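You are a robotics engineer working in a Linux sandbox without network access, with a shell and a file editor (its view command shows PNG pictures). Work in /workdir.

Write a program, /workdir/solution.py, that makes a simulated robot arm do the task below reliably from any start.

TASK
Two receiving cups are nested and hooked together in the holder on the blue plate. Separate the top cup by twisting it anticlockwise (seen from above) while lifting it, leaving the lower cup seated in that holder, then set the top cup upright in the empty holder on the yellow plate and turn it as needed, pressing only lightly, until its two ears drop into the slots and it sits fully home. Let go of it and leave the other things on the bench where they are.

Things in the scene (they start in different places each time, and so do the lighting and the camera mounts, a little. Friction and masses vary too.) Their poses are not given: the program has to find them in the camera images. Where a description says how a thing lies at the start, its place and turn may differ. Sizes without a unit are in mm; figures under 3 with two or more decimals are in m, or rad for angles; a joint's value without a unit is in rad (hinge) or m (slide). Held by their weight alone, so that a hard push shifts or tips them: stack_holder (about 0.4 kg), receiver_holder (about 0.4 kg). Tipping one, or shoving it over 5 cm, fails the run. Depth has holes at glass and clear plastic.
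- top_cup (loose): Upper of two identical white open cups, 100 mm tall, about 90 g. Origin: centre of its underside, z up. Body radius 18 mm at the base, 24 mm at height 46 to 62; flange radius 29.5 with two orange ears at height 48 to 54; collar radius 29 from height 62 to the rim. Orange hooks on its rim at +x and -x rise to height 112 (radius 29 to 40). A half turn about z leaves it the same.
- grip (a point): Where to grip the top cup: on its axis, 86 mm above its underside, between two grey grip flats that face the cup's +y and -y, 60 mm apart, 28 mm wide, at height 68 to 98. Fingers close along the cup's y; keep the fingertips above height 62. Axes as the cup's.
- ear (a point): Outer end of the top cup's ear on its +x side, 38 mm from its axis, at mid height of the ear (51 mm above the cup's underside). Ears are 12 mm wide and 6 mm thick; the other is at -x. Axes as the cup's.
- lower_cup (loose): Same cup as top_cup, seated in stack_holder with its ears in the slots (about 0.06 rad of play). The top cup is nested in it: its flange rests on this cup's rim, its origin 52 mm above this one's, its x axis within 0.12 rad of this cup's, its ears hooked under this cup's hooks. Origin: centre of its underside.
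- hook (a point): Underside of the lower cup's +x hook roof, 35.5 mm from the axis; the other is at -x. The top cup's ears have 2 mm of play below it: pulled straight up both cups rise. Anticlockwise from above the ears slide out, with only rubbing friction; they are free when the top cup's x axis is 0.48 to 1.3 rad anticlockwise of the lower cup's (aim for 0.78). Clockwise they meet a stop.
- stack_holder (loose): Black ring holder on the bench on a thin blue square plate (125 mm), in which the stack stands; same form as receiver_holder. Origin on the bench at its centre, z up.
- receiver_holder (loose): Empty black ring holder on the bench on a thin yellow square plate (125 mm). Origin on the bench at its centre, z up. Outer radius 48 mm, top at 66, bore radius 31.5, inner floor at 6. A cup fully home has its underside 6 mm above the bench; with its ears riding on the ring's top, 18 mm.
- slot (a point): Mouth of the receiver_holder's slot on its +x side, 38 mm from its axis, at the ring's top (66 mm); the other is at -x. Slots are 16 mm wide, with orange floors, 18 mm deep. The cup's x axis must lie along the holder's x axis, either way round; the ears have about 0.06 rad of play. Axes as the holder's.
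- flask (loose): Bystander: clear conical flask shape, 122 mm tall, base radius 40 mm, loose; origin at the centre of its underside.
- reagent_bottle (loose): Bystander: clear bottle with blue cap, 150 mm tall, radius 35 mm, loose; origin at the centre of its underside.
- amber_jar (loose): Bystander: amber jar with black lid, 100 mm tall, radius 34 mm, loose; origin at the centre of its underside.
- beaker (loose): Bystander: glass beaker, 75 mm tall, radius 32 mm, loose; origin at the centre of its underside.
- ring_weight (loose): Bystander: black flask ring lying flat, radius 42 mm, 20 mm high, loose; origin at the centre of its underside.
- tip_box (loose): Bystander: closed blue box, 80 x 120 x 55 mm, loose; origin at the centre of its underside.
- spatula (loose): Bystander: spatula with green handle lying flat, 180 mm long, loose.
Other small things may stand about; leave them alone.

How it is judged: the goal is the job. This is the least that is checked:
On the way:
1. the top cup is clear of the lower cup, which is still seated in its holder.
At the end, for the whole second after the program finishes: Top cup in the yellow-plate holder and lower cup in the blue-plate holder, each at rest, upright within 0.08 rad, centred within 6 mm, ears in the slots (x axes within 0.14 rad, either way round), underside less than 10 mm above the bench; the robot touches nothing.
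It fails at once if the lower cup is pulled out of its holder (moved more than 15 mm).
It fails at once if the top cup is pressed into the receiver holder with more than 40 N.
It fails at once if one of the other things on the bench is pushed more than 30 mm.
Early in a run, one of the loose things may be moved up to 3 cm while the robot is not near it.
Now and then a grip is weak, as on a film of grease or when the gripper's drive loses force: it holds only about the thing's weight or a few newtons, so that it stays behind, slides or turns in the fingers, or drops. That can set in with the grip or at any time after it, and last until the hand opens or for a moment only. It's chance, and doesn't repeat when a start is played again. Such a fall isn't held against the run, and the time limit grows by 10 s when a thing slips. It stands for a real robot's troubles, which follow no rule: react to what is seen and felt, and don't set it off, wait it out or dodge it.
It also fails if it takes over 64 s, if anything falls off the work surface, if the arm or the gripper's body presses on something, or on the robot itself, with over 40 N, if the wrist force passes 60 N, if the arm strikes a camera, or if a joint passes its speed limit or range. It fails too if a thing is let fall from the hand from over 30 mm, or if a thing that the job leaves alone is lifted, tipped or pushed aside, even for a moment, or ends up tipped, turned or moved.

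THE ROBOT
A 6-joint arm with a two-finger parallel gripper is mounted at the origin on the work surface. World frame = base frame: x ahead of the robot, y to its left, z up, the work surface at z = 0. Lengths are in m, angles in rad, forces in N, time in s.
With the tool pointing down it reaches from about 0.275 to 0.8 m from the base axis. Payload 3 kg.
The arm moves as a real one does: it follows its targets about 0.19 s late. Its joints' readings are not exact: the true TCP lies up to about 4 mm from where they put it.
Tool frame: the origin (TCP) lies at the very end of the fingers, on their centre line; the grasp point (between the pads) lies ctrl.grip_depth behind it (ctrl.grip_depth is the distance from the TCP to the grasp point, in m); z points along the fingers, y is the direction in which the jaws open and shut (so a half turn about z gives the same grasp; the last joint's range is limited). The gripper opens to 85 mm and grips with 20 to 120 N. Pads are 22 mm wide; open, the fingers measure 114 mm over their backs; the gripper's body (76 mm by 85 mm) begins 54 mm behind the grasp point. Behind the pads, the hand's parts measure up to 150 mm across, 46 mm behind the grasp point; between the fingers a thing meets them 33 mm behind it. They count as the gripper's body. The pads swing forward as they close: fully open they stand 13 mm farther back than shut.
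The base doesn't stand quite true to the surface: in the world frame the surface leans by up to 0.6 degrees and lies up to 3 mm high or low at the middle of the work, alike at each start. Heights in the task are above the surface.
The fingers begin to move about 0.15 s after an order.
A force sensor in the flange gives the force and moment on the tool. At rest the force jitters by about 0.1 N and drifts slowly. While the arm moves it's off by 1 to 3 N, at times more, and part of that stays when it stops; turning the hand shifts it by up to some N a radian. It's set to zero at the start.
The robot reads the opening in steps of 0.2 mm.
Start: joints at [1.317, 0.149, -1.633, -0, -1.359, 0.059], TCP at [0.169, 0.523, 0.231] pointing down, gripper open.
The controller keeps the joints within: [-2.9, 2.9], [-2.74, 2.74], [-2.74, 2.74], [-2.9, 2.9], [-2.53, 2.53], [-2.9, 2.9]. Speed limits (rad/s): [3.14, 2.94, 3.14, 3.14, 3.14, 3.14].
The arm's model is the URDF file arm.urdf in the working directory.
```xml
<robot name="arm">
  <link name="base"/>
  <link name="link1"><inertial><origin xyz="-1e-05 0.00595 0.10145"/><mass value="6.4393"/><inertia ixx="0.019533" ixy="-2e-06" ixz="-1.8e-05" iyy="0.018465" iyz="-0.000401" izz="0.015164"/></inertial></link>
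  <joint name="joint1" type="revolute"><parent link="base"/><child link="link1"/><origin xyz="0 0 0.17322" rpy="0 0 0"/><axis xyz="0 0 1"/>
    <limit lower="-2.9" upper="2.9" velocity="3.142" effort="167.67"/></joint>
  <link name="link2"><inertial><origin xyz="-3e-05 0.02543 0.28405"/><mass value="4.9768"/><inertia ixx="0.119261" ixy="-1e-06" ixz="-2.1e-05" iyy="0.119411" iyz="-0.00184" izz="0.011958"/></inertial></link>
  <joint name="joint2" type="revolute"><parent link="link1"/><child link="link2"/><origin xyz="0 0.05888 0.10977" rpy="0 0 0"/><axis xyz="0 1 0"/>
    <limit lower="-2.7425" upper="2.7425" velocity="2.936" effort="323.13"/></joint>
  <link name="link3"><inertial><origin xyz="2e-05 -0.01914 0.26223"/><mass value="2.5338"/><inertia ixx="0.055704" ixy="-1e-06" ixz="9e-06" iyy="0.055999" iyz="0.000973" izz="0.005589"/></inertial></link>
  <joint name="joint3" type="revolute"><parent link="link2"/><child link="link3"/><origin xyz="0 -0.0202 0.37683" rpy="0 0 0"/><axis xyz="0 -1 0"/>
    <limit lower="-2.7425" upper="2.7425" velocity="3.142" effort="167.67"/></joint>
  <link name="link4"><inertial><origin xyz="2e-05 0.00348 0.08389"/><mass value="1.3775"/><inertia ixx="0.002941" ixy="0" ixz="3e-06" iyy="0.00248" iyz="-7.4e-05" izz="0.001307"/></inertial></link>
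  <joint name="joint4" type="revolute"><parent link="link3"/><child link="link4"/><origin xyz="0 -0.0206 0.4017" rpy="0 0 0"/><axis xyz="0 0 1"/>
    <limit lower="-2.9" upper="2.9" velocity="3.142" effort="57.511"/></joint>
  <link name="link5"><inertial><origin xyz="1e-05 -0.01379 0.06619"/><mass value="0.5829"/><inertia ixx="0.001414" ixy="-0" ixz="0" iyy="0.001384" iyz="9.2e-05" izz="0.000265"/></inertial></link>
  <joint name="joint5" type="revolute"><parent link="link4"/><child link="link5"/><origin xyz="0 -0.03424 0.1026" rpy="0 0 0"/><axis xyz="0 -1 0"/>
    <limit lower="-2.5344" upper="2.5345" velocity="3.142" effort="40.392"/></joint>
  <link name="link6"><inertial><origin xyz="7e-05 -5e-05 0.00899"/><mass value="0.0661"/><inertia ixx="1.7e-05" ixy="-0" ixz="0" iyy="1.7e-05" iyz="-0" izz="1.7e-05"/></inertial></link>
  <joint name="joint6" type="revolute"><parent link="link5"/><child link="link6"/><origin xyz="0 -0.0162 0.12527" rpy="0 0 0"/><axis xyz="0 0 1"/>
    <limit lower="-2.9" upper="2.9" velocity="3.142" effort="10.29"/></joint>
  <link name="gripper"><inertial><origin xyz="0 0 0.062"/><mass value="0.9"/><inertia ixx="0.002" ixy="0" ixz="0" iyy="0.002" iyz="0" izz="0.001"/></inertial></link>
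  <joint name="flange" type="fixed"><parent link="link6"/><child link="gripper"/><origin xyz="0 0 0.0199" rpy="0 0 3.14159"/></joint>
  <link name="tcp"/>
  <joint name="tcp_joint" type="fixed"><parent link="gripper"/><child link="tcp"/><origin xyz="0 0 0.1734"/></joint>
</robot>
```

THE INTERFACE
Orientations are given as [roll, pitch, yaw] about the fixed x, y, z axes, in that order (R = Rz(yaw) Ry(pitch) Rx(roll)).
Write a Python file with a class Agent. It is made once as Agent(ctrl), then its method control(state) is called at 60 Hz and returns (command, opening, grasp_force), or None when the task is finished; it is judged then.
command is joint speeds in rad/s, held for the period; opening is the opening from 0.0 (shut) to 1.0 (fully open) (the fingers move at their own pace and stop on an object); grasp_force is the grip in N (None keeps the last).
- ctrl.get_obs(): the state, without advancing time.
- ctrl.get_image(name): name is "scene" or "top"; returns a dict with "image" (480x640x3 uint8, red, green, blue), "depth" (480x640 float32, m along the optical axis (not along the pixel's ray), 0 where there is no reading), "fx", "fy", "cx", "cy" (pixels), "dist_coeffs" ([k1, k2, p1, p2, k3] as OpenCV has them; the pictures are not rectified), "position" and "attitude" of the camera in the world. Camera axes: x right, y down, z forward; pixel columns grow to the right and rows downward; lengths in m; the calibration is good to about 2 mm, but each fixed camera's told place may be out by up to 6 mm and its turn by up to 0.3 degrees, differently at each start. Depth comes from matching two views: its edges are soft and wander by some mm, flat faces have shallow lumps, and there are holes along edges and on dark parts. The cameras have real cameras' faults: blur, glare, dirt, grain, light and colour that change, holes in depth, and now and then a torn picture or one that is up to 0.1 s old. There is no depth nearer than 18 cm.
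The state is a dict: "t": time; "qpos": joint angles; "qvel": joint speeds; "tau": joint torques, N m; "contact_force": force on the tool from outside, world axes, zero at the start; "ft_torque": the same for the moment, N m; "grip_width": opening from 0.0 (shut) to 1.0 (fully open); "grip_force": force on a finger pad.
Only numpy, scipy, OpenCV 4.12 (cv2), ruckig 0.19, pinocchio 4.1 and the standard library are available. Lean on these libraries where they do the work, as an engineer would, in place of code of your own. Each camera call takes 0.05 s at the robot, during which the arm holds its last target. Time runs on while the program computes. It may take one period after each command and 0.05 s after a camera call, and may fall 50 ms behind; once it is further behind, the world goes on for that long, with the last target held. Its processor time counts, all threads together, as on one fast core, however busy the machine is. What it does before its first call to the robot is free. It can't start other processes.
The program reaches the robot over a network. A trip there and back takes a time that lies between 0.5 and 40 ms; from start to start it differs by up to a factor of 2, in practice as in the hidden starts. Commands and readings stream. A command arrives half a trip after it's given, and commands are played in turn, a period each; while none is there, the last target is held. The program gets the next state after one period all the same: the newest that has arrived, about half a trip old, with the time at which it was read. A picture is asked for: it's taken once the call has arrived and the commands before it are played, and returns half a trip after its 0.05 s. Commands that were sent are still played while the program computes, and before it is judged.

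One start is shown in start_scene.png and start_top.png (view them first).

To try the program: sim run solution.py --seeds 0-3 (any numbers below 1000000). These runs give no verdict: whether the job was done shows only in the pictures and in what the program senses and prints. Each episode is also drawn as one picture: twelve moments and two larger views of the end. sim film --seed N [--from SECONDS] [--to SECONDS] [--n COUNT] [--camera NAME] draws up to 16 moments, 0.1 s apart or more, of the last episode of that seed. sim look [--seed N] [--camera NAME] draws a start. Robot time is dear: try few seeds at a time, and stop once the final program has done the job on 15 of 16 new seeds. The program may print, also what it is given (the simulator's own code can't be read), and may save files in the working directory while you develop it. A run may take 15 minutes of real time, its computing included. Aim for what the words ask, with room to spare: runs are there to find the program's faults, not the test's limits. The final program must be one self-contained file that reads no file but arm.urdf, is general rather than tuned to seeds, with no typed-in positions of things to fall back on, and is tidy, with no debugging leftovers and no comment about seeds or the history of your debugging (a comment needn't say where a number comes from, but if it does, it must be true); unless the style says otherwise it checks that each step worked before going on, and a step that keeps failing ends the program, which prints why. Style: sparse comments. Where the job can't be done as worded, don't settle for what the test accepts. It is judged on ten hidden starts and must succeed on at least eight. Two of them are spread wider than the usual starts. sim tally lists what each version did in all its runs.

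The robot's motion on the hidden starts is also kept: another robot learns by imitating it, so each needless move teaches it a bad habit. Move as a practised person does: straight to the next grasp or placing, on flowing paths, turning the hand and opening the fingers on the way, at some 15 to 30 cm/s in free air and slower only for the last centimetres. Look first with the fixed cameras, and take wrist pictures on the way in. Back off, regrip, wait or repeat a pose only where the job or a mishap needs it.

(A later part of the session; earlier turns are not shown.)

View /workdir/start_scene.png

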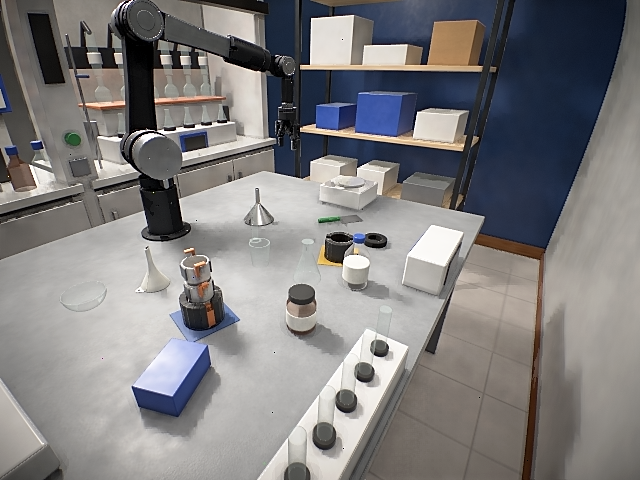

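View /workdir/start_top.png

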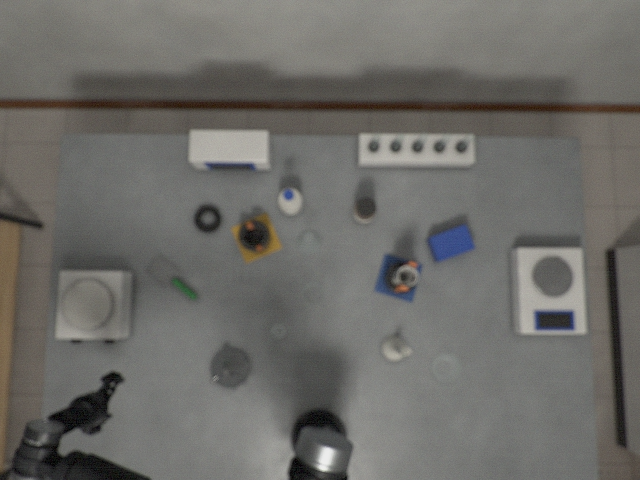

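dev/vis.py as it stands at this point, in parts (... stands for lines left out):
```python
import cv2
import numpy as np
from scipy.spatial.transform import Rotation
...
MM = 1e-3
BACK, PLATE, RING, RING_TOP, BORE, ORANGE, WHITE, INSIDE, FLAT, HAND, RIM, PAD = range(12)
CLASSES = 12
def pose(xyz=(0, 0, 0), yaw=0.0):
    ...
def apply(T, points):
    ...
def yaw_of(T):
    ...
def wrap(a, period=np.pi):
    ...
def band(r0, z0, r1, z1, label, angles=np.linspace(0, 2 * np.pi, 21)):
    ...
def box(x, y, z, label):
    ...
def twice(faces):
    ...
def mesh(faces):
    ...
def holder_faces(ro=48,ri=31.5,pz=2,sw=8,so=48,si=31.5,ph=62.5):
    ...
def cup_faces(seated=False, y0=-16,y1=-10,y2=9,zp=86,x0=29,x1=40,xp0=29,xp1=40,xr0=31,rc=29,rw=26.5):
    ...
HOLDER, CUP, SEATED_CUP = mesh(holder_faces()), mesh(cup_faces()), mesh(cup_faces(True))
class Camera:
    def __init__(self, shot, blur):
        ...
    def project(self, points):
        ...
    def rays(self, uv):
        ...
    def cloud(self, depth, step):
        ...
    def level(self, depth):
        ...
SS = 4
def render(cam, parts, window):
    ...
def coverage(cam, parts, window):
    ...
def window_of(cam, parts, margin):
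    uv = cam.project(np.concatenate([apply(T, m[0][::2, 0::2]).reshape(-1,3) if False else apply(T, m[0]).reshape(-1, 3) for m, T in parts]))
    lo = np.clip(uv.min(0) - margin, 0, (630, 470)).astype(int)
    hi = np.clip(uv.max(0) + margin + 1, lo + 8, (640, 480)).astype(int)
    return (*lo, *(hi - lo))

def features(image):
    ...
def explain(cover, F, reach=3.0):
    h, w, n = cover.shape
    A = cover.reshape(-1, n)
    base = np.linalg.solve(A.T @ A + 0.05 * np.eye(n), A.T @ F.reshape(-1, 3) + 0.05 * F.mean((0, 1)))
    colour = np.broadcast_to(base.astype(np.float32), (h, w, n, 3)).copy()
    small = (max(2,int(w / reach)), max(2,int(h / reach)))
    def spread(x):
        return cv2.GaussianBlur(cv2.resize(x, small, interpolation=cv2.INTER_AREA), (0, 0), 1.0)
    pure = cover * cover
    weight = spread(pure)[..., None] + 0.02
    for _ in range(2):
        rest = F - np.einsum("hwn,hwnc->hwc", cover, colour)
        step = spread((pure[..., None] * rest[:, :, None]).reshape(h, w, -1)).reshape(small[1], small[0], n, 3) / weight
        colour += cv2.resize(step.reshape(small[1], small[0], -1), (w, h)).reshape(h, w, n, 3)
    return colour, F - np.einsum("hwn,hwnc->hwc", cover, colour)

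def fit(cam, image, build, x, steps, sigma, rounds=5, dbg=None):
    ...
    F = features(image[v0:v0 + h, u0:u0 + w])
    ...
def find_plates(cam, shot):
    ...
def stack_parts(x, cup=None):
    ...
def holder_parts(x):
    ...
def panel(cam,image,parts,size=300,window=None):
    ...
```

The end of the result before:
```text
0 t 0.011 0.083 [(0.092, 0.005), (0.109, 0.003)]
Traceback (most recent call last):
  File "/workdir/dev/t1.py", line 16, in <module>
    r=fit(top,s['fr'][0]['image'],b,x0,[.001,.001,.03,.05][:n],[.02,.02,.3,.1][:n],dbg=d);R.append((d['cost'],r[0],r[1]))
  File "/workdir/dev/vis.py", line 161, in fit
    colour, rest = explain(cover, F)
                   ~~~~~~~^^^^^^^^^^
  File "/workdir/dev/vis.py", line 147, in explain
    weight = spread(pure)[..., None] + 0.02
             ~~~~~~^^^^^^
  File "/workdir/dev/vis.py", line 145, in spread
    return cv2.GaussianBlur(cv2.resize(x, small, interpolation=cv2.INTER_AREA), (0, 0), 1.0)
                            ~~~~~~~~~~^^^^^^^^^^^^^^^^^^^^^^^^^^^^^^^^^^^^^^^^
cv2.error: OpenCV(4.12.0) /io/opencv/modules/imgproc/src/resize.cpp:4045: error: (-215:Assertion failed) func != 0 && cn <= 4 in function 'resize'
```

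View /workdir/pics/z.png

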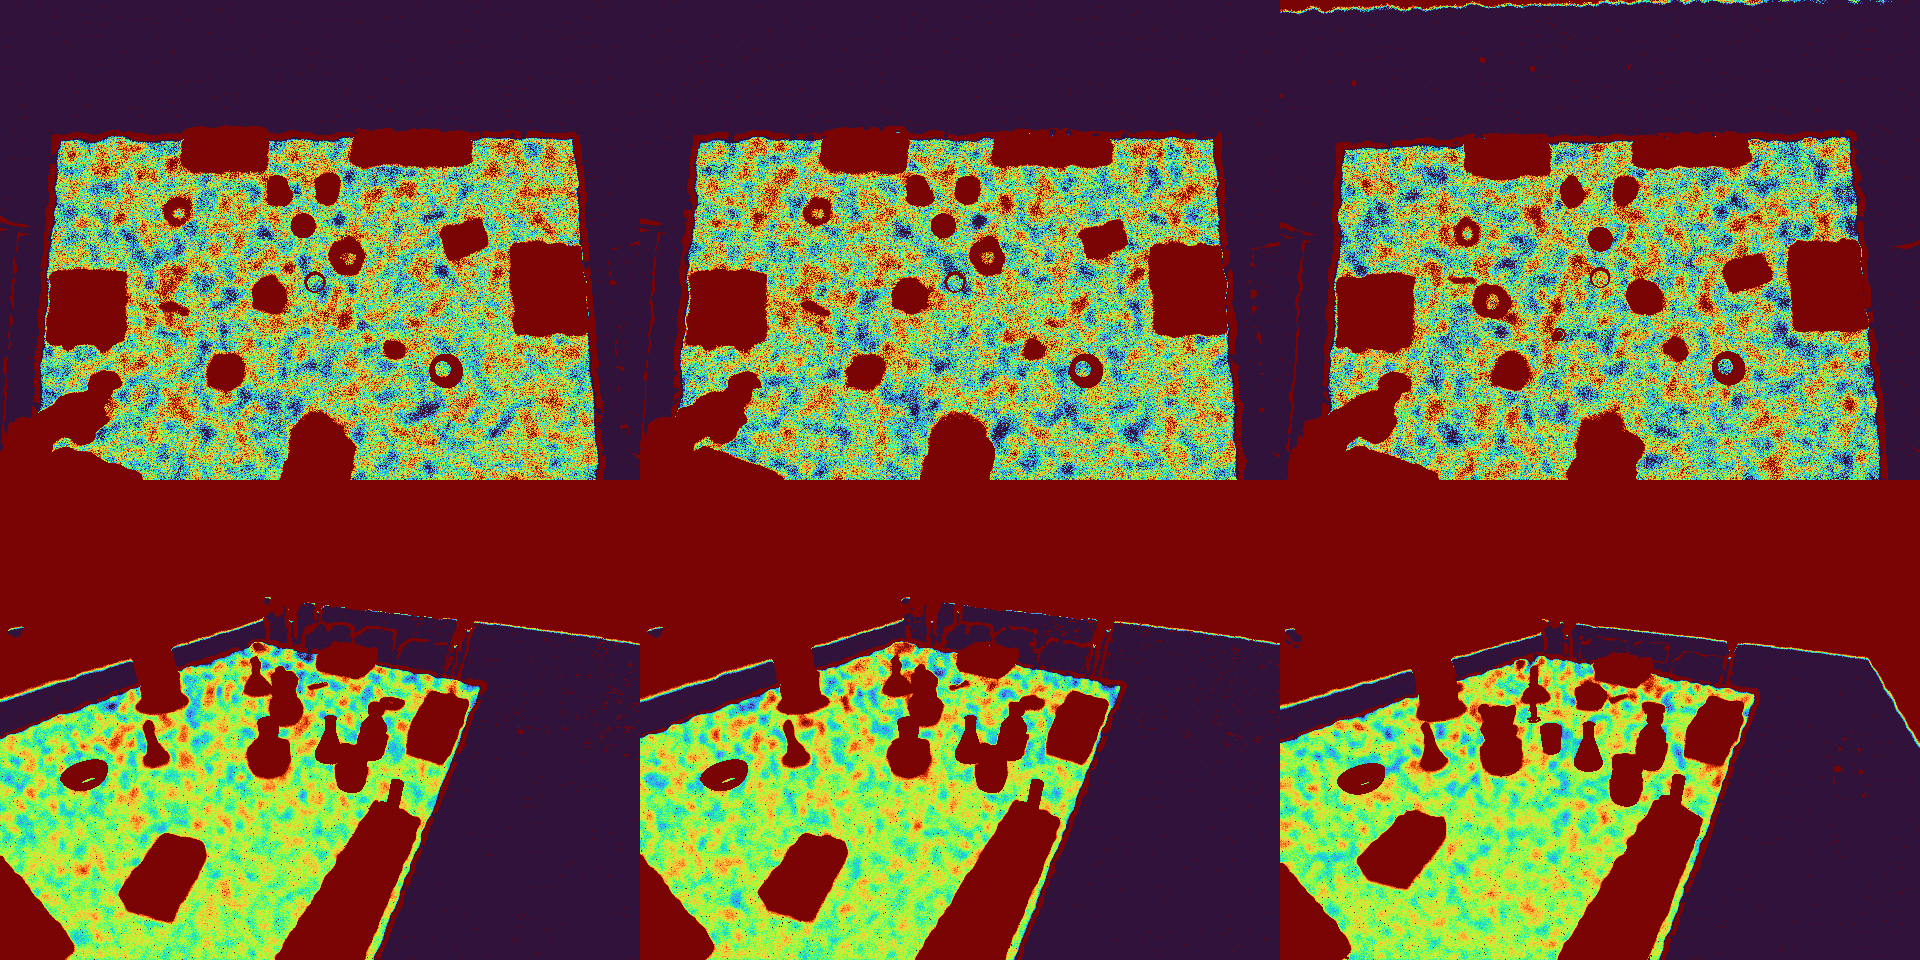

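```bash
cd /workdir; python3 - <<'E'
s=open('dev/vis.py').read()
s=s.replace("small = (max(2,int(w / reach)), max(2,int(h / reach)))","small = (w // 3, h // 3)")
s=s.replace("return (*lo, *(hi - lo))","return (*lo, *((hi - lo) // 3 * 3))")
open('dev/vis.py','w').write(s)
E
OMP_NUM_THREADS=1 OPENBLAS_NUM_THREADS=1 python3 dev/t1.py
```

View /workdir/pics/z.png

```text
0 t 0.011 0.083 [(0.092, 0.005), (0.109, 0.003)]
    0.07 [-1.8 -3.7] [ 433.9  130.3 -579.  -444.3] [0.  0.  0.6 1. ] scene-top [  2.8  -0.4 -19.1  17.2] [0.1 0.1 3.  2. ] 0.135
    0.03 [-3.5  1.3] [ 545.9 -103.3  314.9] [0.  0.  0.2] scene-top [ 1.5  2.  -9. ] [0.1 0.1 1.3] 0.082
1 t 0.009 0.075 [(0.1, 0.005), (0.106, 0.006)]
    0.16 [1.3 1.7] [ 419.2 -145.   537.3  555.7] [0.  0.  0.2 0.6] scene-top [  9.3   2.1 -19.  -14.5] [0.  0.  0.3 0.4] 0.153
    0.15 [-0.7 -4.9] [ 414.2  321.7 -126.9] [0.  0.  0.3] scene-top [  9.3   3.1 -31. ] [0.  0.  0.3] 0.054
2 t 0.006 0.077 [(0.086, 0.005), (0.108, 0.008)]
    0.06 [-4.2 -3.3] [ 575.3  146.1 -494.  -361.9] [0.1 0.1 3.1 8.4] scene-top [ -1.5   7.7 -10.7  20. ] [0.  0.  0.3 0.3] 0.144
    0.03 [-2.8  2.1] [ 552.9 -126.7 -625.5] [0.1 0.1 2.3] scene-top [-0.4  7.  -4.4] [0.  0.  0.1] 0.089
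3 t 0.008 0.073 [(0.097, 0.003), (0.103, 0.005)]
    0.14 [0.9 2.5] [ 421.9 -131.8   97.9  161.3] [0.  0.  0.4 1.1] scene-top [  3.9   9.  -20.3 -33.3] [0.  0.  0.1 0.3] 0.173
    0.04 [-1.1 -4.6] [ 485.8  141.8 -476.7] [0.  0.  0.4] scene-top [ 3.2  7.5 -1.2] [0.  0.  0.2] 0.058
4 t 0.007 0.065 [(0.075, 0.007), (0.098, 0.006)]
    0.16 [-3.4 -4.3] [ 576.1  268.2 -512.8 -338.8] [0.  0.  0.9 0.8] scene-top [ -1.1   9.6  19.  -13.7] [0.  0.  1.8 4.2] 0.164
    0.09 [-3.4  5.9] [ 498.1 -260.1 -459.4] [0.  0.  0.2] scene-top [ 2.8  5.9 -0.8] [0.  0.  0.4] 0.103
5 t 0.006 0.069 [(0.103, 0.006), (0.1, 0.007)]
    0.14 [-0.3  2.2] [ 435.7 -117.2 -258.  -204.3] [0.  0.  0.3 1.7] scene-top [  10.7    3.2   -2.1 -247.9] [ 0.   0.1  3.3 48. ] 0.186
    0.1 [-2.7 -6.8] [ 609.9  262.5 -641. ] [0.  0.  0.1] scene-top [  6.1   2.5 -32.3] [0.1 0.  1.7] 0.06
6 t 0.008 0.079 [(0.075, 0.004), (0.112, 0.006)]
    0.09 [-1.5 -4.5] [ 590.1  294.7 -138.8  -87. ] [0.1 0.  1.9 0.9] scene-top [ 6.8  0.   5.3 -1.6] [ 0.1  0.3  3.9 10.2] 0.128
    0.05 [-2.5  3. ] [ 508.2 -116.6 -232.8] [0.  0.1 0.5] scene-top [  7.4   4.1 -13.3] [0.  0.  0.7] 0.09
7 t 0.009 0.078 [(0.091, 0.003), (0.092, 0.005)]
    0.1 [-1.4  4.4] [ 464.4 -222.8 -326.5 -202. ] [0.  0.  0.2 0.9] scene-top [  2.   -4.6  -8.3 228. ] [0.  0.  0.8 0.5] 0.19
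    0.04 [-2.3 -6.3] [601.2 196.8 452.4] [0.  0.  0.4] scene-top [  1.1   1.3 -58.2] [0.1 0.  3. ] 0.058
8 t 0.005 0.082 [(0.078, 0.011), (0.083, 0.02)]
    0.17 [ 0.5 -3.6] [517.5 283.9 346.2 374. ] [0.  0.  1.  1.7] scene-top [12.1  0.3 -3.3 -5.1] [0.2 0.2 2.7 1.6] 0.125
    0.13 [-1.5  7.2] [ 590.3 -325.  -181.8] [0.1 0.  0.3] scene-top [  1.6  -3.1 -47.2] [0.1 0.  1.2] 0.154
9 t 0.008 0.076 [(0.092, 0.005), (0.1, 0.005)]
    0.06 [-4.4  3.5] [ 611.1 -130.9  332.6  387.4] [0.1 0.  4.3 4.2] scene-top [ -5.9   5.7   7.6 -34.4] [0.  0.  0.7 0.6] 0.182
    0.02 [-1.6 -6.6] [497.4 226.4 582.4] [0.  0.1 2.4] scene-top [-7.2  7.2 34.4] [0.  0.  0.6] 0.052
10 t 0.008 0.07 [(0.082, 0.007), (0.107, 0.014)]
    0.13 [-1.  -4.6] [ 557.8  216.7 -421.2 -360.1] [0.  0.  0.5 1.8] scene-top [  6.2  12.6 -17.2 -17.9] [0.  0.  0.4 2.4] 0.149
    0.07 [0.3 6.3] [ 505.2 -308.   475.6] [0.  0.  0.3] scene-top [  0.1   0.4 187.4] [0.1 0.  4.2] 0.103
11 t 0.008 0.069 [(0.061, 0.003), (0.076, 0.005)]
    0.15 [ 0.7 -3.3] [ 358.8  275.1 -565.5 -449.8] [0.1 0.2 1.5 2.7] scene-top [  7.3   1.5  -1.8 -15.8] [0.  0.  0.4 2.3] 0.124
    0.06 [-1.3  5.6] [ 428.1 -215.  -520.9] [0.3 0.  2.6] scene-top [7.6 1.6 1.2] [0.  0.  0.2] 0.084
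12 t 0.007 0.068 [(0.089, 0.004), (0.095, 0.009)]
    0.08 [0.4 1.9] [ 433.5 -132.6 -379.7 -319.4] [0.  0.  0.1 1.8] scene-top [  5.3   9.5 -17.6  20.9] [0.  0.  0.1 2.4] 0.176
    0.09 [ 0.7 -3. ] [ 484.6  305.8 -542.3] [0.  0.1 0.3] scene-top [  3.9   8.9 -15.7] [0.  0.1 0.6] 0.056
13 t 0.007 0.07 [(0.08, 0.007), (0.067, 0.005)]
    0.06 [0.8 1.9] [ 478.9 -132.8 -288.1 -216.6] [0.1 0.1 3.7 6.8] scene-top [  4.    3.8 -10.6  20.3] [0.  0.  0.2 0.3] 0.172
    0.02 [-3.9 -4.9] [ 572.3  210.6 -694.4] [0.1 0.1 1.1] scene-top [ 2.6  3.5 -6.4] [0.  0.  0.6] 0.062
14 t 0.008 0.074 [(0.082, 0.007), (0.091, 0.005)]
    0.08 [-1.2  6.3] [ 419.7 -268.3  442.2  473.3] [0.  0.  1.  0.9] scene-top [  7.5   0.7 -13.3  -0.2] [0.  0.  2.  2.8] 0.183
    0.07 [-3.8 -4.1] [614.7 253.4 305.1] [0.  0.  0.7] scene-top [ 8.6  2.6 -6.3] [0.1 0.1 1.1] 0.039
15 t 0.006 0.052 [(0.073, 0.01), (0.099, 0.012)]
    0.13 [-3.3 -4. ] [ 504.2  307.3 -540.5 -496.3] [0.  0.  0.8 1.1] scene-top [  4.1   1.3 -22.3  39.4] [0.  0.  0.2 0.8] 0.115
    0.06 [-4.8  4.6] [ 619.6 -148.  -214.5] [0.  0.  0.5] scene-top [  0.2   3.5 -14.1] [0.  0.  0.1] 0.077
```

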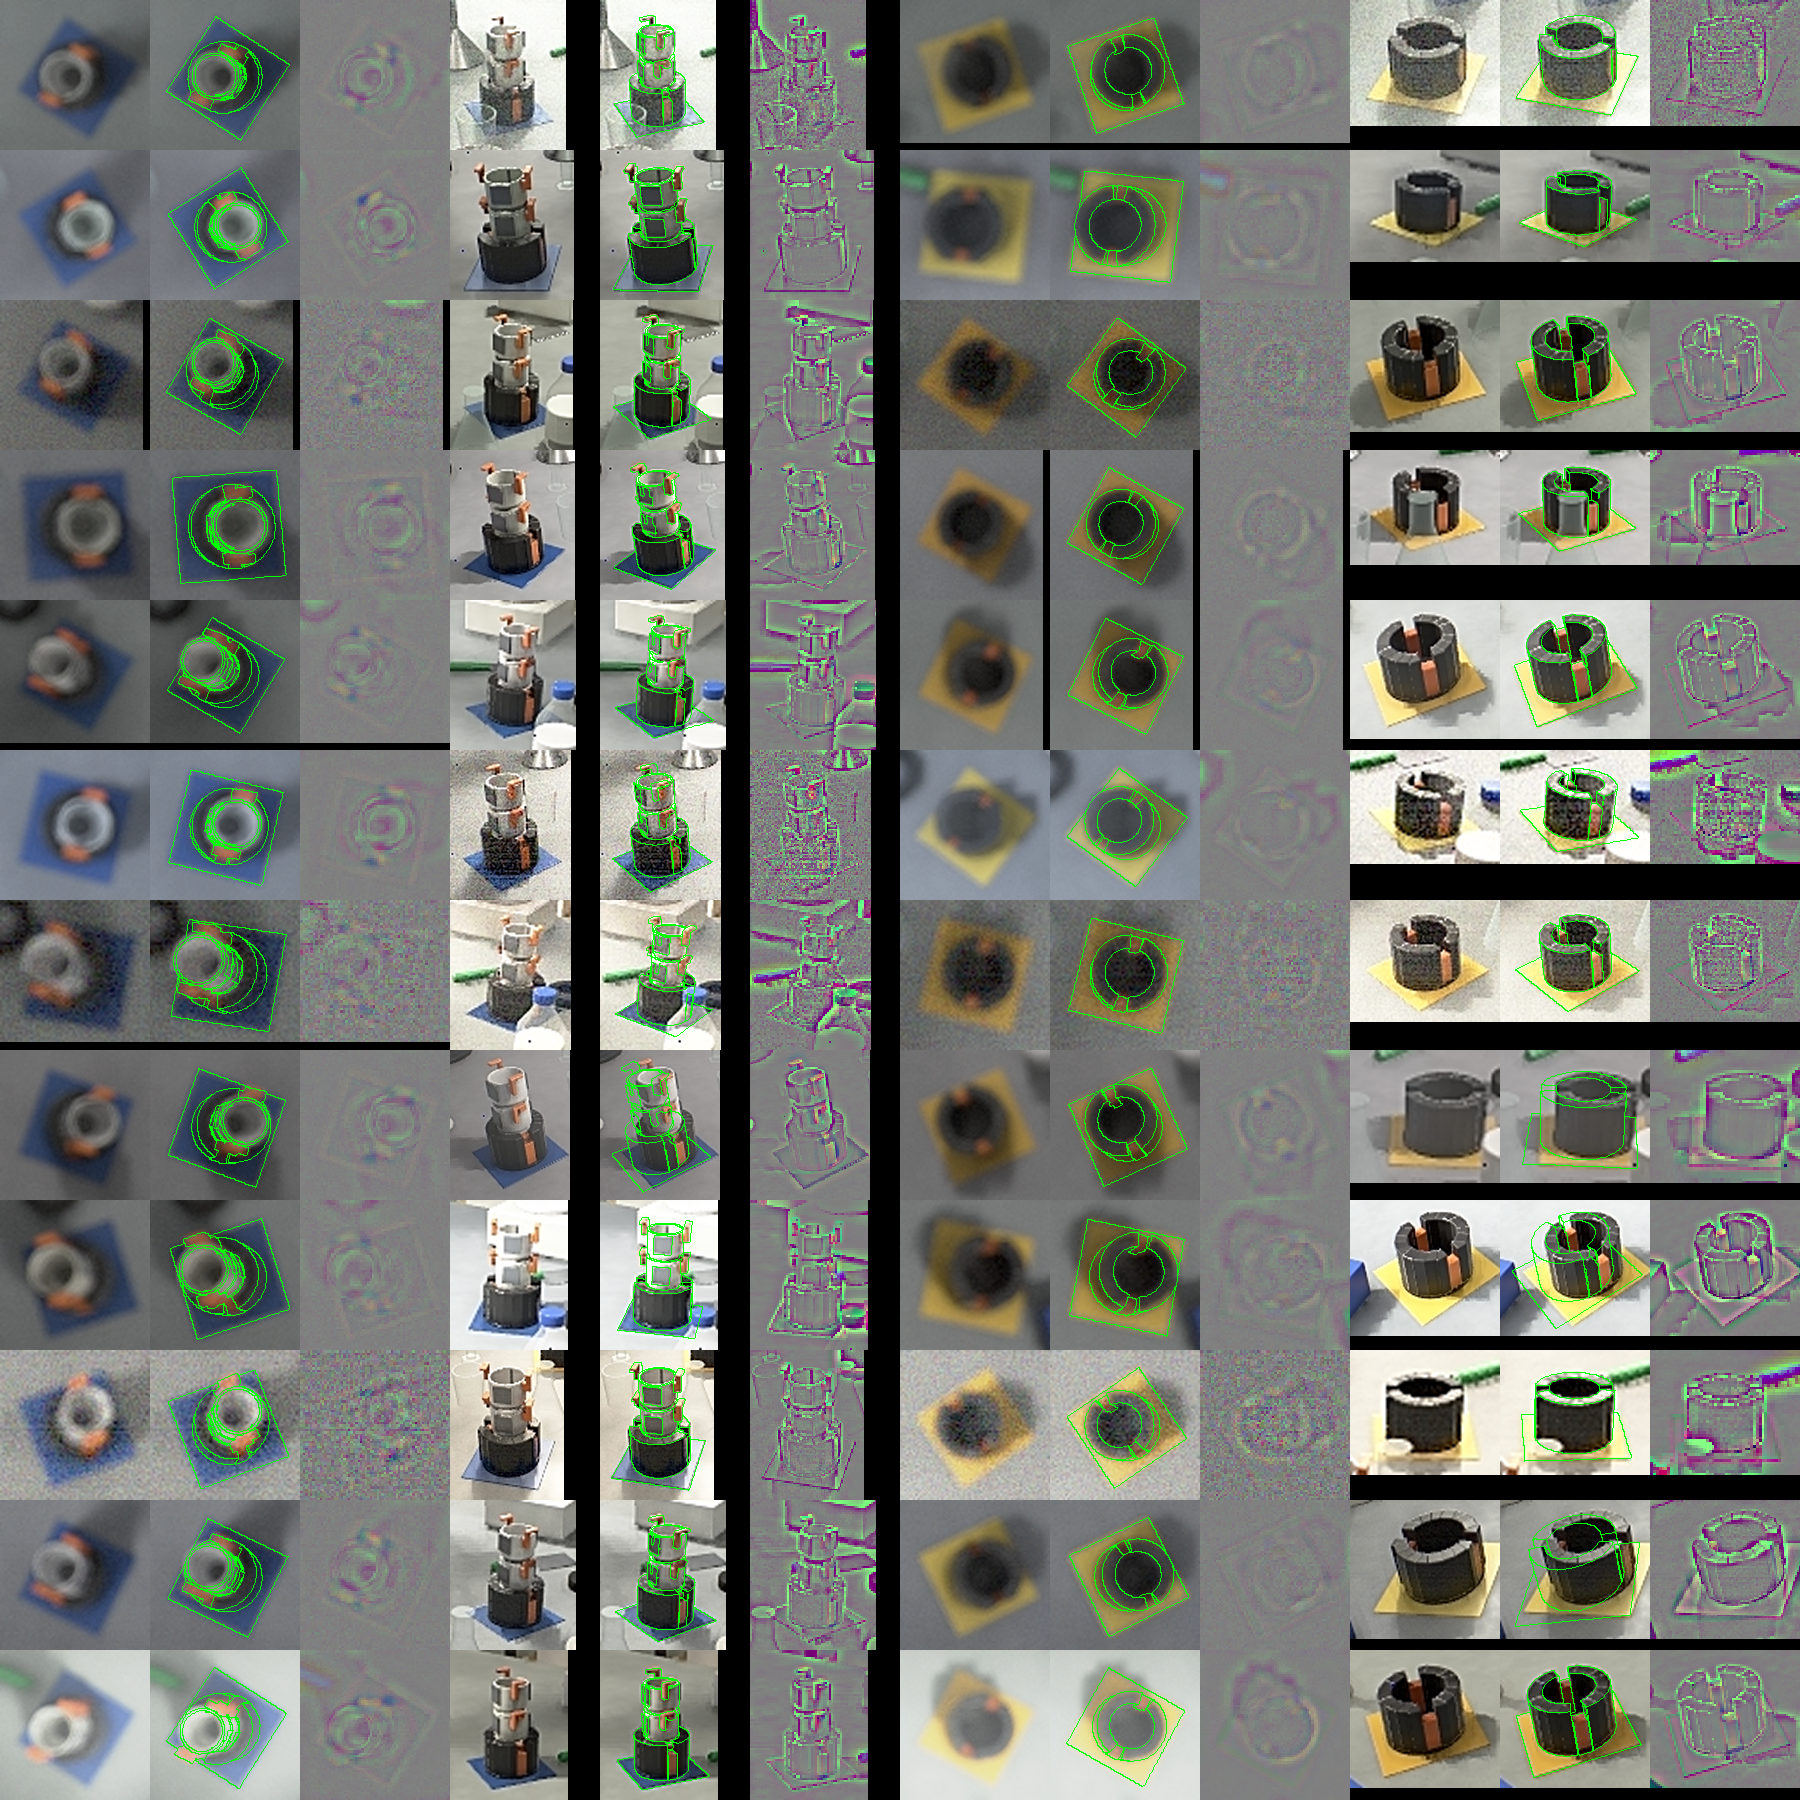

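```bash
cd /workdir; cat >> dev/vis.py <<'E'

def orientation(channels, floor):
    gx, gy = cv2.Sobel(channels, -1, 1, 0, scale=0.125), cv2.Sobel(channels, -1, 0, 1, scale=0.125)
    xx, yy, xy = (gx * gx).sum(2), (gy * gy).sum(2), (gx * gy).sum(2)
    return np.dstack([xx - yy, 2 * xy]) / (xx + yy + floor)[..., None]

def search(cam, image, parts, reach):
    u0, v0, w, h = window = window_of(cam, parts, 3)
    template = orientation(coverage(cam, parts, window), 0.05)
    patch = cv2.getRectSubPix(image, (int(w + 2 * reach), int(h + 2 * reach)), (u0 + (w - 1) / 2, v0 + (h - 1) / 2))
    edges = orientation(cv2.GaussianBlur(features(patch), (0, 0), 0.6), 60.0)
    score = cv2.matchTemplate(edges, template, cv2.TM_CCORR) / (template ** 2).sum()
    _, best, _, at = cv2.minMaxLoc(score)
    return np.array(at) - reach, best

def slide(cam, point, shift):
    ray = cam.rays(cam.project(np.array(point)) + shift)[0]
    return (cam.p + ray * (point[2] - cam.p[2]) / ray[2] - point)[:2]
E
cat > dev/exp_body.py <<'E'

import pinocchio as pin, pickle, glob
from ruckig import InputParameter, OutputParameter, Ruckig, Result, Synchronization
DT=1/60
BENCH=np.eye(4);BENCH[:3,:3]=Rotation.from_rotvec([0.009,-0.0053,0]).as_matrix();BENCH[2,3]=-0.001-0.5*0.0053
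class Arm:
    def __init__(s,grip_depth):
        s.model=pin.buildModelFromUrdf('arm.urdf');s.data=s.model.createData();s.frame=s.model.getFrameId('tcp')
        s.tool=np.diag([1.,-1,-1,1]);s.tool[2,3]=-grip_depth
        s.otg=Ruckig(4,DT);s.inp=InputParameter(4);s.out=OutputParameter(4)
    def fk(s,q):
        pin.framesForwardKinematics(s.model,s.data,q)
        return np.linalg.inv(BENCH)@s.data.oMf[s.frame].homogeneous@np.linalg.inv(s.tool)
    def start(s,q):
        s.q=q.copy();T=s.fk(q);s.x=np.r_[T[:3,3],yaw_of(T)];s.inp.current_position=s.x.tolist();s.go(s.x)
    def go(s,x,v=0.25,w=1.5):
        s.goal=np.array(x,float);s.inp.target_position=list(x);s.inp.max_velocity=[v,v,v,w];s.inp.max_acceleration=[.8,.8,.8,5];s.inp.max_jerk=[6,6,6,40];s.done=False
    def step(s):
        s.done=s.otg.update(s.inp,s.out)==Result.Finished;s.out.pass_to_input(s.inp);s.x=np.array(s.out.new_position)
        T=BENCH@pose(s.x[:3],s.x[3])@s.tool;q=s.q.copy()
        for _ in range(2):
            J=pin.computeFrameJacobian(s.model,s.data,q,s.frame,pin.LOCAL_WORLD_ALIGNED);pin.framesForwardKinematics(s.model,s.data,q);M=s.data.oMf[s.frame]
            q+=np.linalg.solve(J,np.r_[T[:3,3]-M.translation,pin.log3(T[:3,:3]@M.rotation.T)])
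        v=np.clip((q-s.q)/DT,-2.5,2.5);s.q=s.q+v*DT
        return v
class Agent:
    def __init__(s,ctrl):
        s.c=ctrl;s.arm=Arm(ctrl.grip_depth);s.g=s.run();s.op=1.;s.log=[];s.shots=[];s.tag='';s.info={}
    def control(s,st):
        s.st=st
        try: next(s.g)
        except StopIteration:
            k=len(glob.glob('/workdir/data/exp_*.pkl'));pickle.dump(dict(log=s.log,shots=s.shots,info=s.info),open('/workdir/data/exp_%02d.pkl'%k,'wb'));return None
        v=s.arm.step();T=s.arm.fk(st['qpos'])
        s.log.append(dict(st,x=s.arm.x.copy(),qc=s.arm.q.copy(),T=T,op=s.op,tag=s.tag))
        return v,s.op,40.
    def shot(s,n):
        d=s.c.get_image(n);d.update(name=n,T=s.arm.fk(s.st['qpos']),w=s.st['grip_width'],tag=s.tag,t=s.st['t']);s.shots.append(d);return d
    def wait(s,t):
        for _ in range(int(t*60)): yield
    def mv(s,tag,x,v=.25,w=1.5,look=True):
        s.tag=tag;s.arm.go(x,v,w);yield
        while not s.arm.done: yield
        if look:
            yield from s.wait(.5);s.shot('scene');yield;s.shot('top');yield
    def run(s):
        s.arm.start(s.st['qpos'])
        a=s.shot('top');b=s.shot('scene');top=Camera(a,1.5);sc=Camera(b,.6);top.level(a['depth']);sc.level(b['depth']);X=[]
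        for (x,_,_),bd,n in zip(find_plates(top,a),(stack_parts,holder_parts),(4,3)):
            R=[]
            for dy in (0,np.pi/2):
                d={};r=fit(top,a['image'],bd,np.r_[x[:2],x[2]+dy,x[2]+dy][:n],[.001,.001,.03,.05][:n],[.02,.02,.3,.1][:n],dbg=d);R.append((d['cost'],r[0]))
            xt=min(R,key=lambda r:r[0])[1];xs=xt.copy()
            sh,q=search(sc,b['image'],bd(xt),10);xs[:2]+=slide(sc,np.r_[xt[:2],.05],sh)
            xs=fit(sc,b['image'],bd,xs,[.001,.001,.03,.05][:n],[.02,.02,.3,.1][:n])[0];print(xt,xs,q);X.append((xt+xs)/2);s.info[n]=(xt,xs)
        S,H=X;y=s.arm.x[3];y+=wrap(S[3]-0.8-y)+.8;print(s.arm.x,y)
        yield from s.mv('above',[*S[:2],.215,y])
        yield from s.mv('down',[*S[:2],.144,y],.1)
        s.tag='close';s.op=.5;yield from s.wait(1.);s.shot('scene');yield
        y+=wrap(S[2]-y)+.85
        yield from s.mv('twist',[*S[:2],.145,y],.1,1.)
        yield from s.mv('lift',[*S[:2],.256,y],.12)
        y+=wrap(H[2]-y)
        yield from s.mv('carry',[*H[:2],.256,y])
        yield from s.mv('hover',[*H[:2],.165,y],.15)
        yield from s.mv('in',[*H[:2],.112,y],.06)
        f0=s.st['contact_force'][2];s.tag='touch';s.arm.go([*H[:2],.088,y],.01);yield
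        while not s.arm.done and s.st['contact_force'][2]-f0<2: yield
        yield from s.mv('stop',s.arm.x,.01)
        s.tag='open';s.op=1;yield from s.wait(.6)
        yield from s.mv('away',[*H[:2],.2,y])
E
cat dev/vis.py dev/exp_body.py > dev/exp.py; sim run dev/exp.py --seeds 1-1; ls pics data
```

```text
seed 1: stopped at 15.68 s: the force at the wrist passed 60 N (15.68 s, 0.31 s of it while the program computed)
  peaks (forces smoothed over 0.04 s; joint_speed as a share of its limit): {'wrist_N': 60.19, 'joint_speed': 0.42}
  printed:
    [ 0.41925933 -0.14534863  0.53722252  0.56554499] [ 0.42839442 -0.14277189  0.52061255  0.53940306] 0.7595633864402771
    [ 0.41428405  0.32211294 -0.12503116] [ 0.4234346   0.32463358 -0.15979074] 0.9452034831047058
    [0.17048369 0.52535926 0.24747822 1.25799249] 0.5524740247884286
seed 1 drawn, picture: /workdir/pics/film_17_1.png
1 run
data:
res.pkl
snap_00.pkl
snap_01.pkl
snap_02.pkl
snap_03.pkl
snap_04.pkl
snap_05.pkl
snap_06.pkl
snap_07.pkl
snap_08.pkl
snap_09.pkl
snap_10.pkl
snap_11.pkl
snap_12.pkl
snap_13.pkl
snap_14.pkl
snap_15.pkl

pics:
film_17_1.png
m_scene.png
m_top.png
z.png
```

View /workdir/pics/film_17_1.png

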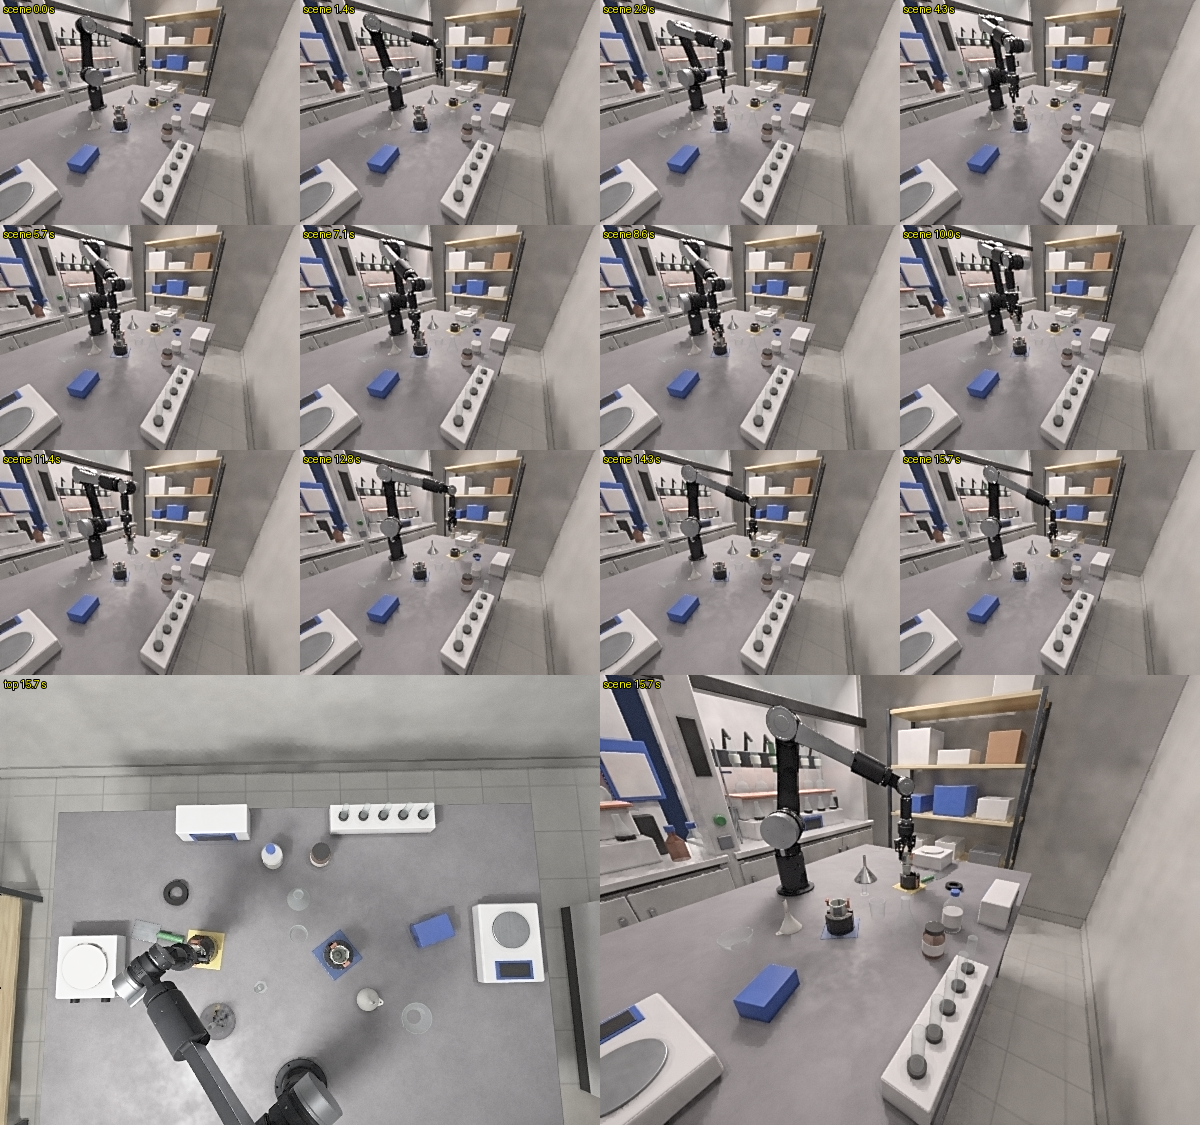

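```bash
cd /workdir; python3 - <<'E'
s=open('dev/exp_body.py').read()
s=s.replace("""        try: next(s.g)
        except StopIteration:""","""        try:
            next(s.g)
            if np.linalg.norm(st['contact_force'])>20: print('force');raise StopIteration
        except StopIteration:""")
s=s.replace("""        y+=wrap(H[2]-y)
""","""        b=s.shots[-2];xs=s.info[3][1].copy();sh,q=search(sc,b['image'],holder_parts(xs),20);xs[:2]+=slide(sc,np.r_[xs[:2],.03],sh)
        xs=fit(sc,b['image'],holder_parts,xs,[.001,.001,.03],[.02,.02,.3])[0];print('moved',xs-s.info[3][1],q);H=H+xs-s.info[3][1]
        y+=wrap(H[2]-y)
""")
s=s.replace("""        yield from s.mv('down',""","""        b=s.shots[-2];xs=s.info[4][1].copy();sh,q=search(sc,b['image'],stack_parts(xs),20);xs[:2]+=slide(sc,np.r_[xs[:2],.05],sh)
        xs=fit(sc,b['image'],stack_parts,xs,[.001,.001,.03,.05],[.02,.02,.3,.1])[0];print('moved',xs-s.info[4][1],q);S=S+xs-s.info[4][1]
        yield from s.mv('down',""")
s=s.replace("[*H[:2],.112,y],.06","[*H[:2],.112,y],.04")
open('dev/exp_body.py','w').write(s)
E
cat dev/vis.py dev/exp_body.py > dev/exp.py; sim run dev/exp.py --seeds 1-1;sim run dev/exp.py --seeds 8-8; sim run dev/exp.py --seeds 14-14
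cat > dev/plot.py <<'E'
import numpy as np,cv2
def plot(t,rows,name,marks=(),W=1800,H=200):
    out=[]
    for title,Y in rows:
        Y=np.array(Y,float).reshape(len(t),-1);im=np.full((H,W,3),255,np.uint8);lo,hi=np.nanmin(Y),np.nanmax(Y);hi+=1e-9
        X=(t-t[0])/(t[-1]-t[0])*(W-1)
        for tt in np.arange(np.ceil(t[0]),t[-1]): x=int((tt-t[0])/(t[-1]-t[0])*W);cv2.line(im,(x,0),(x,H),(235,235,235));cv2.putText(im,'%d'%tt,(x,H-3),0,.35,(0,0,0))
        for tt,n in marks: x=int((tt-t[0])/(t[-1]-t[0])*W);cv2.line(im,(x,0),(x,H),(180,180,180));cv2.putText(im,n,(x,30),0,.4,(0,0,0))
        if lo<0<hi: y=int(H-5-(0-lo)/(hi-lo)*(H-10));cv2.line(im,(0,y),(W,y),(200,200,200))
        for y,c in zip(Y.T,[(0,0,255),(0,160,0),(255,0,0),(0,0,0),(200,0,200),(0,180,180)]): cv2.polylines(im,[np.c_[X,H-5-(y-lo)/(hi-lo)*(H-10)].astype(np.int32)],False,c,1,cv2.LINE_AA)
        cv2.putText(im,'%s [%.4g, %.4g]'%(title,lo,hi),(5,14),0,.5,(0,0,0));im[-1]=0;out.append(im)
    cv2.imwrite(name,np.vstack(out))
E
cat > dev/pl.py <<'E'
import sys,pickle;sys.path.insert(0,'dev')
from plot import *
D=pickle.load(open(sys.argv[1],'rb'));L=D['log']
if len(sys.argv)>2: L=[l for l in L if float(sys.argv[2])<l['t']<float(sys.argv[3])]
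g=lambda k:np.array([l[k] for l in L]);t=g('t')
m=[(b['t'],b['tag']) for a,b in zip(L,L[1:]) if a['tag']!=b['tag']]
P=g('T')[:,:3,3]
plot(t,[('z',np.c_[P[:,2],g('x')[:,2]]*1e3),('err',np.clip((P-g('x')[:,:3])*1e3,-3,3)),('F',g('contact_force')),('M',g('ft_torque')),('w',np.c_[g('grip_width'),g('op')].clip(.6,1)*85),('gf',g('grip_force')),('speed',np.linalg.norm(np.gradient(cv2.blur(P,(1,5)),t+np.arange(len(t))*1e-6,axis=0),axis=1).clip(0,.5))],'pics/p.png',m)
E
python3 dev/pl.py data/exp_00.pkl
```

View /workdir/pics/p.png

```text
seed 1: ran (7.53 s, 0.39 s of it while the program computed)
  peaks (forces smoothed over 0.04 s; joint_speed as a share of its limit): {'wrist_N': 17.57, 'joint_speed': 0.25}
  printed:
    [ 0.41925933 -0.14534863  0.53722252  0.56554499] [ 0.42839442 -0.14277189  0.52061255  0.53940306] 0.7595633864402771
    [ 0.41428405  0.32211294 -0.12503116] [ 0.4234346   0.32463358 -0.15979074] 0.9452034831047058
    [0.17048369 0.52535926 0.24747822 1.25799249] 0.5524740247884286
    moved [-1.52546560e-05  1.68568842e-06  1.20434137e-03  2.95253742e-03] 0.7911008596420288
    force
seed 1 drawn, picture: /workdir/pics/film_18_1.png
1 run
seed 8: ran (4.03 s, 0.42 s of it while the program computed)
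  peaks (forces smoothed over 0.04 s; joint_speed as a share of its limit): {'wrist_N': 61.07, 'joint_speed': 0.64}
  printed:
    [0.51753963 0.28443221 0.34664248 0.36253916] [0.52967571 0.28412818 0.34148859 0.3694611 ] 0.76229327917099
    [ 0.59047824 -0.32581356 -0.1830794 ] [ 0.60258438 -0.31766911 -0.18789037] 0.9854740500450134
    [0.17047458 0.52535444 0.24746879 1.25797312] 3.507592783350785
    moved [ 0.00027782 -0.00044711 -0.00146582  0.00052478] 0.7441260814666748
    force
seed 8 drawn, picture: /workdir/pics/film_19_8.png
1 run
seed 14: ran (5.7 s, 0.51 s of it while the program computed)
  peaks (forces smoothed over 0.04 s; joint_speed as a share of its limit): {'wrist_N': 60.34, 'joint_speed': 0.48}
  printed:
    [ 0.4198218  -0.26967297  0.44969226  0.46808939] [ 0.42712632 -0.26741701  0.43040675  0.47002852] 0.7922353744506836
    [0.61520313 0.25391126 0.30225835] [0.62332031 0.25594469 0.29725147] 0.9297457337379456
    [0.17048982 0.52535557 0.24745704 1.25797609] 3.6106516095544996
    moved [ 0.00011561 -0.00032297  0.00088847  0.0033435 ] 0.803625226020813
    force
seed 14 drawn, picture: /workdir/pics/film_20_14.png
1 run
```

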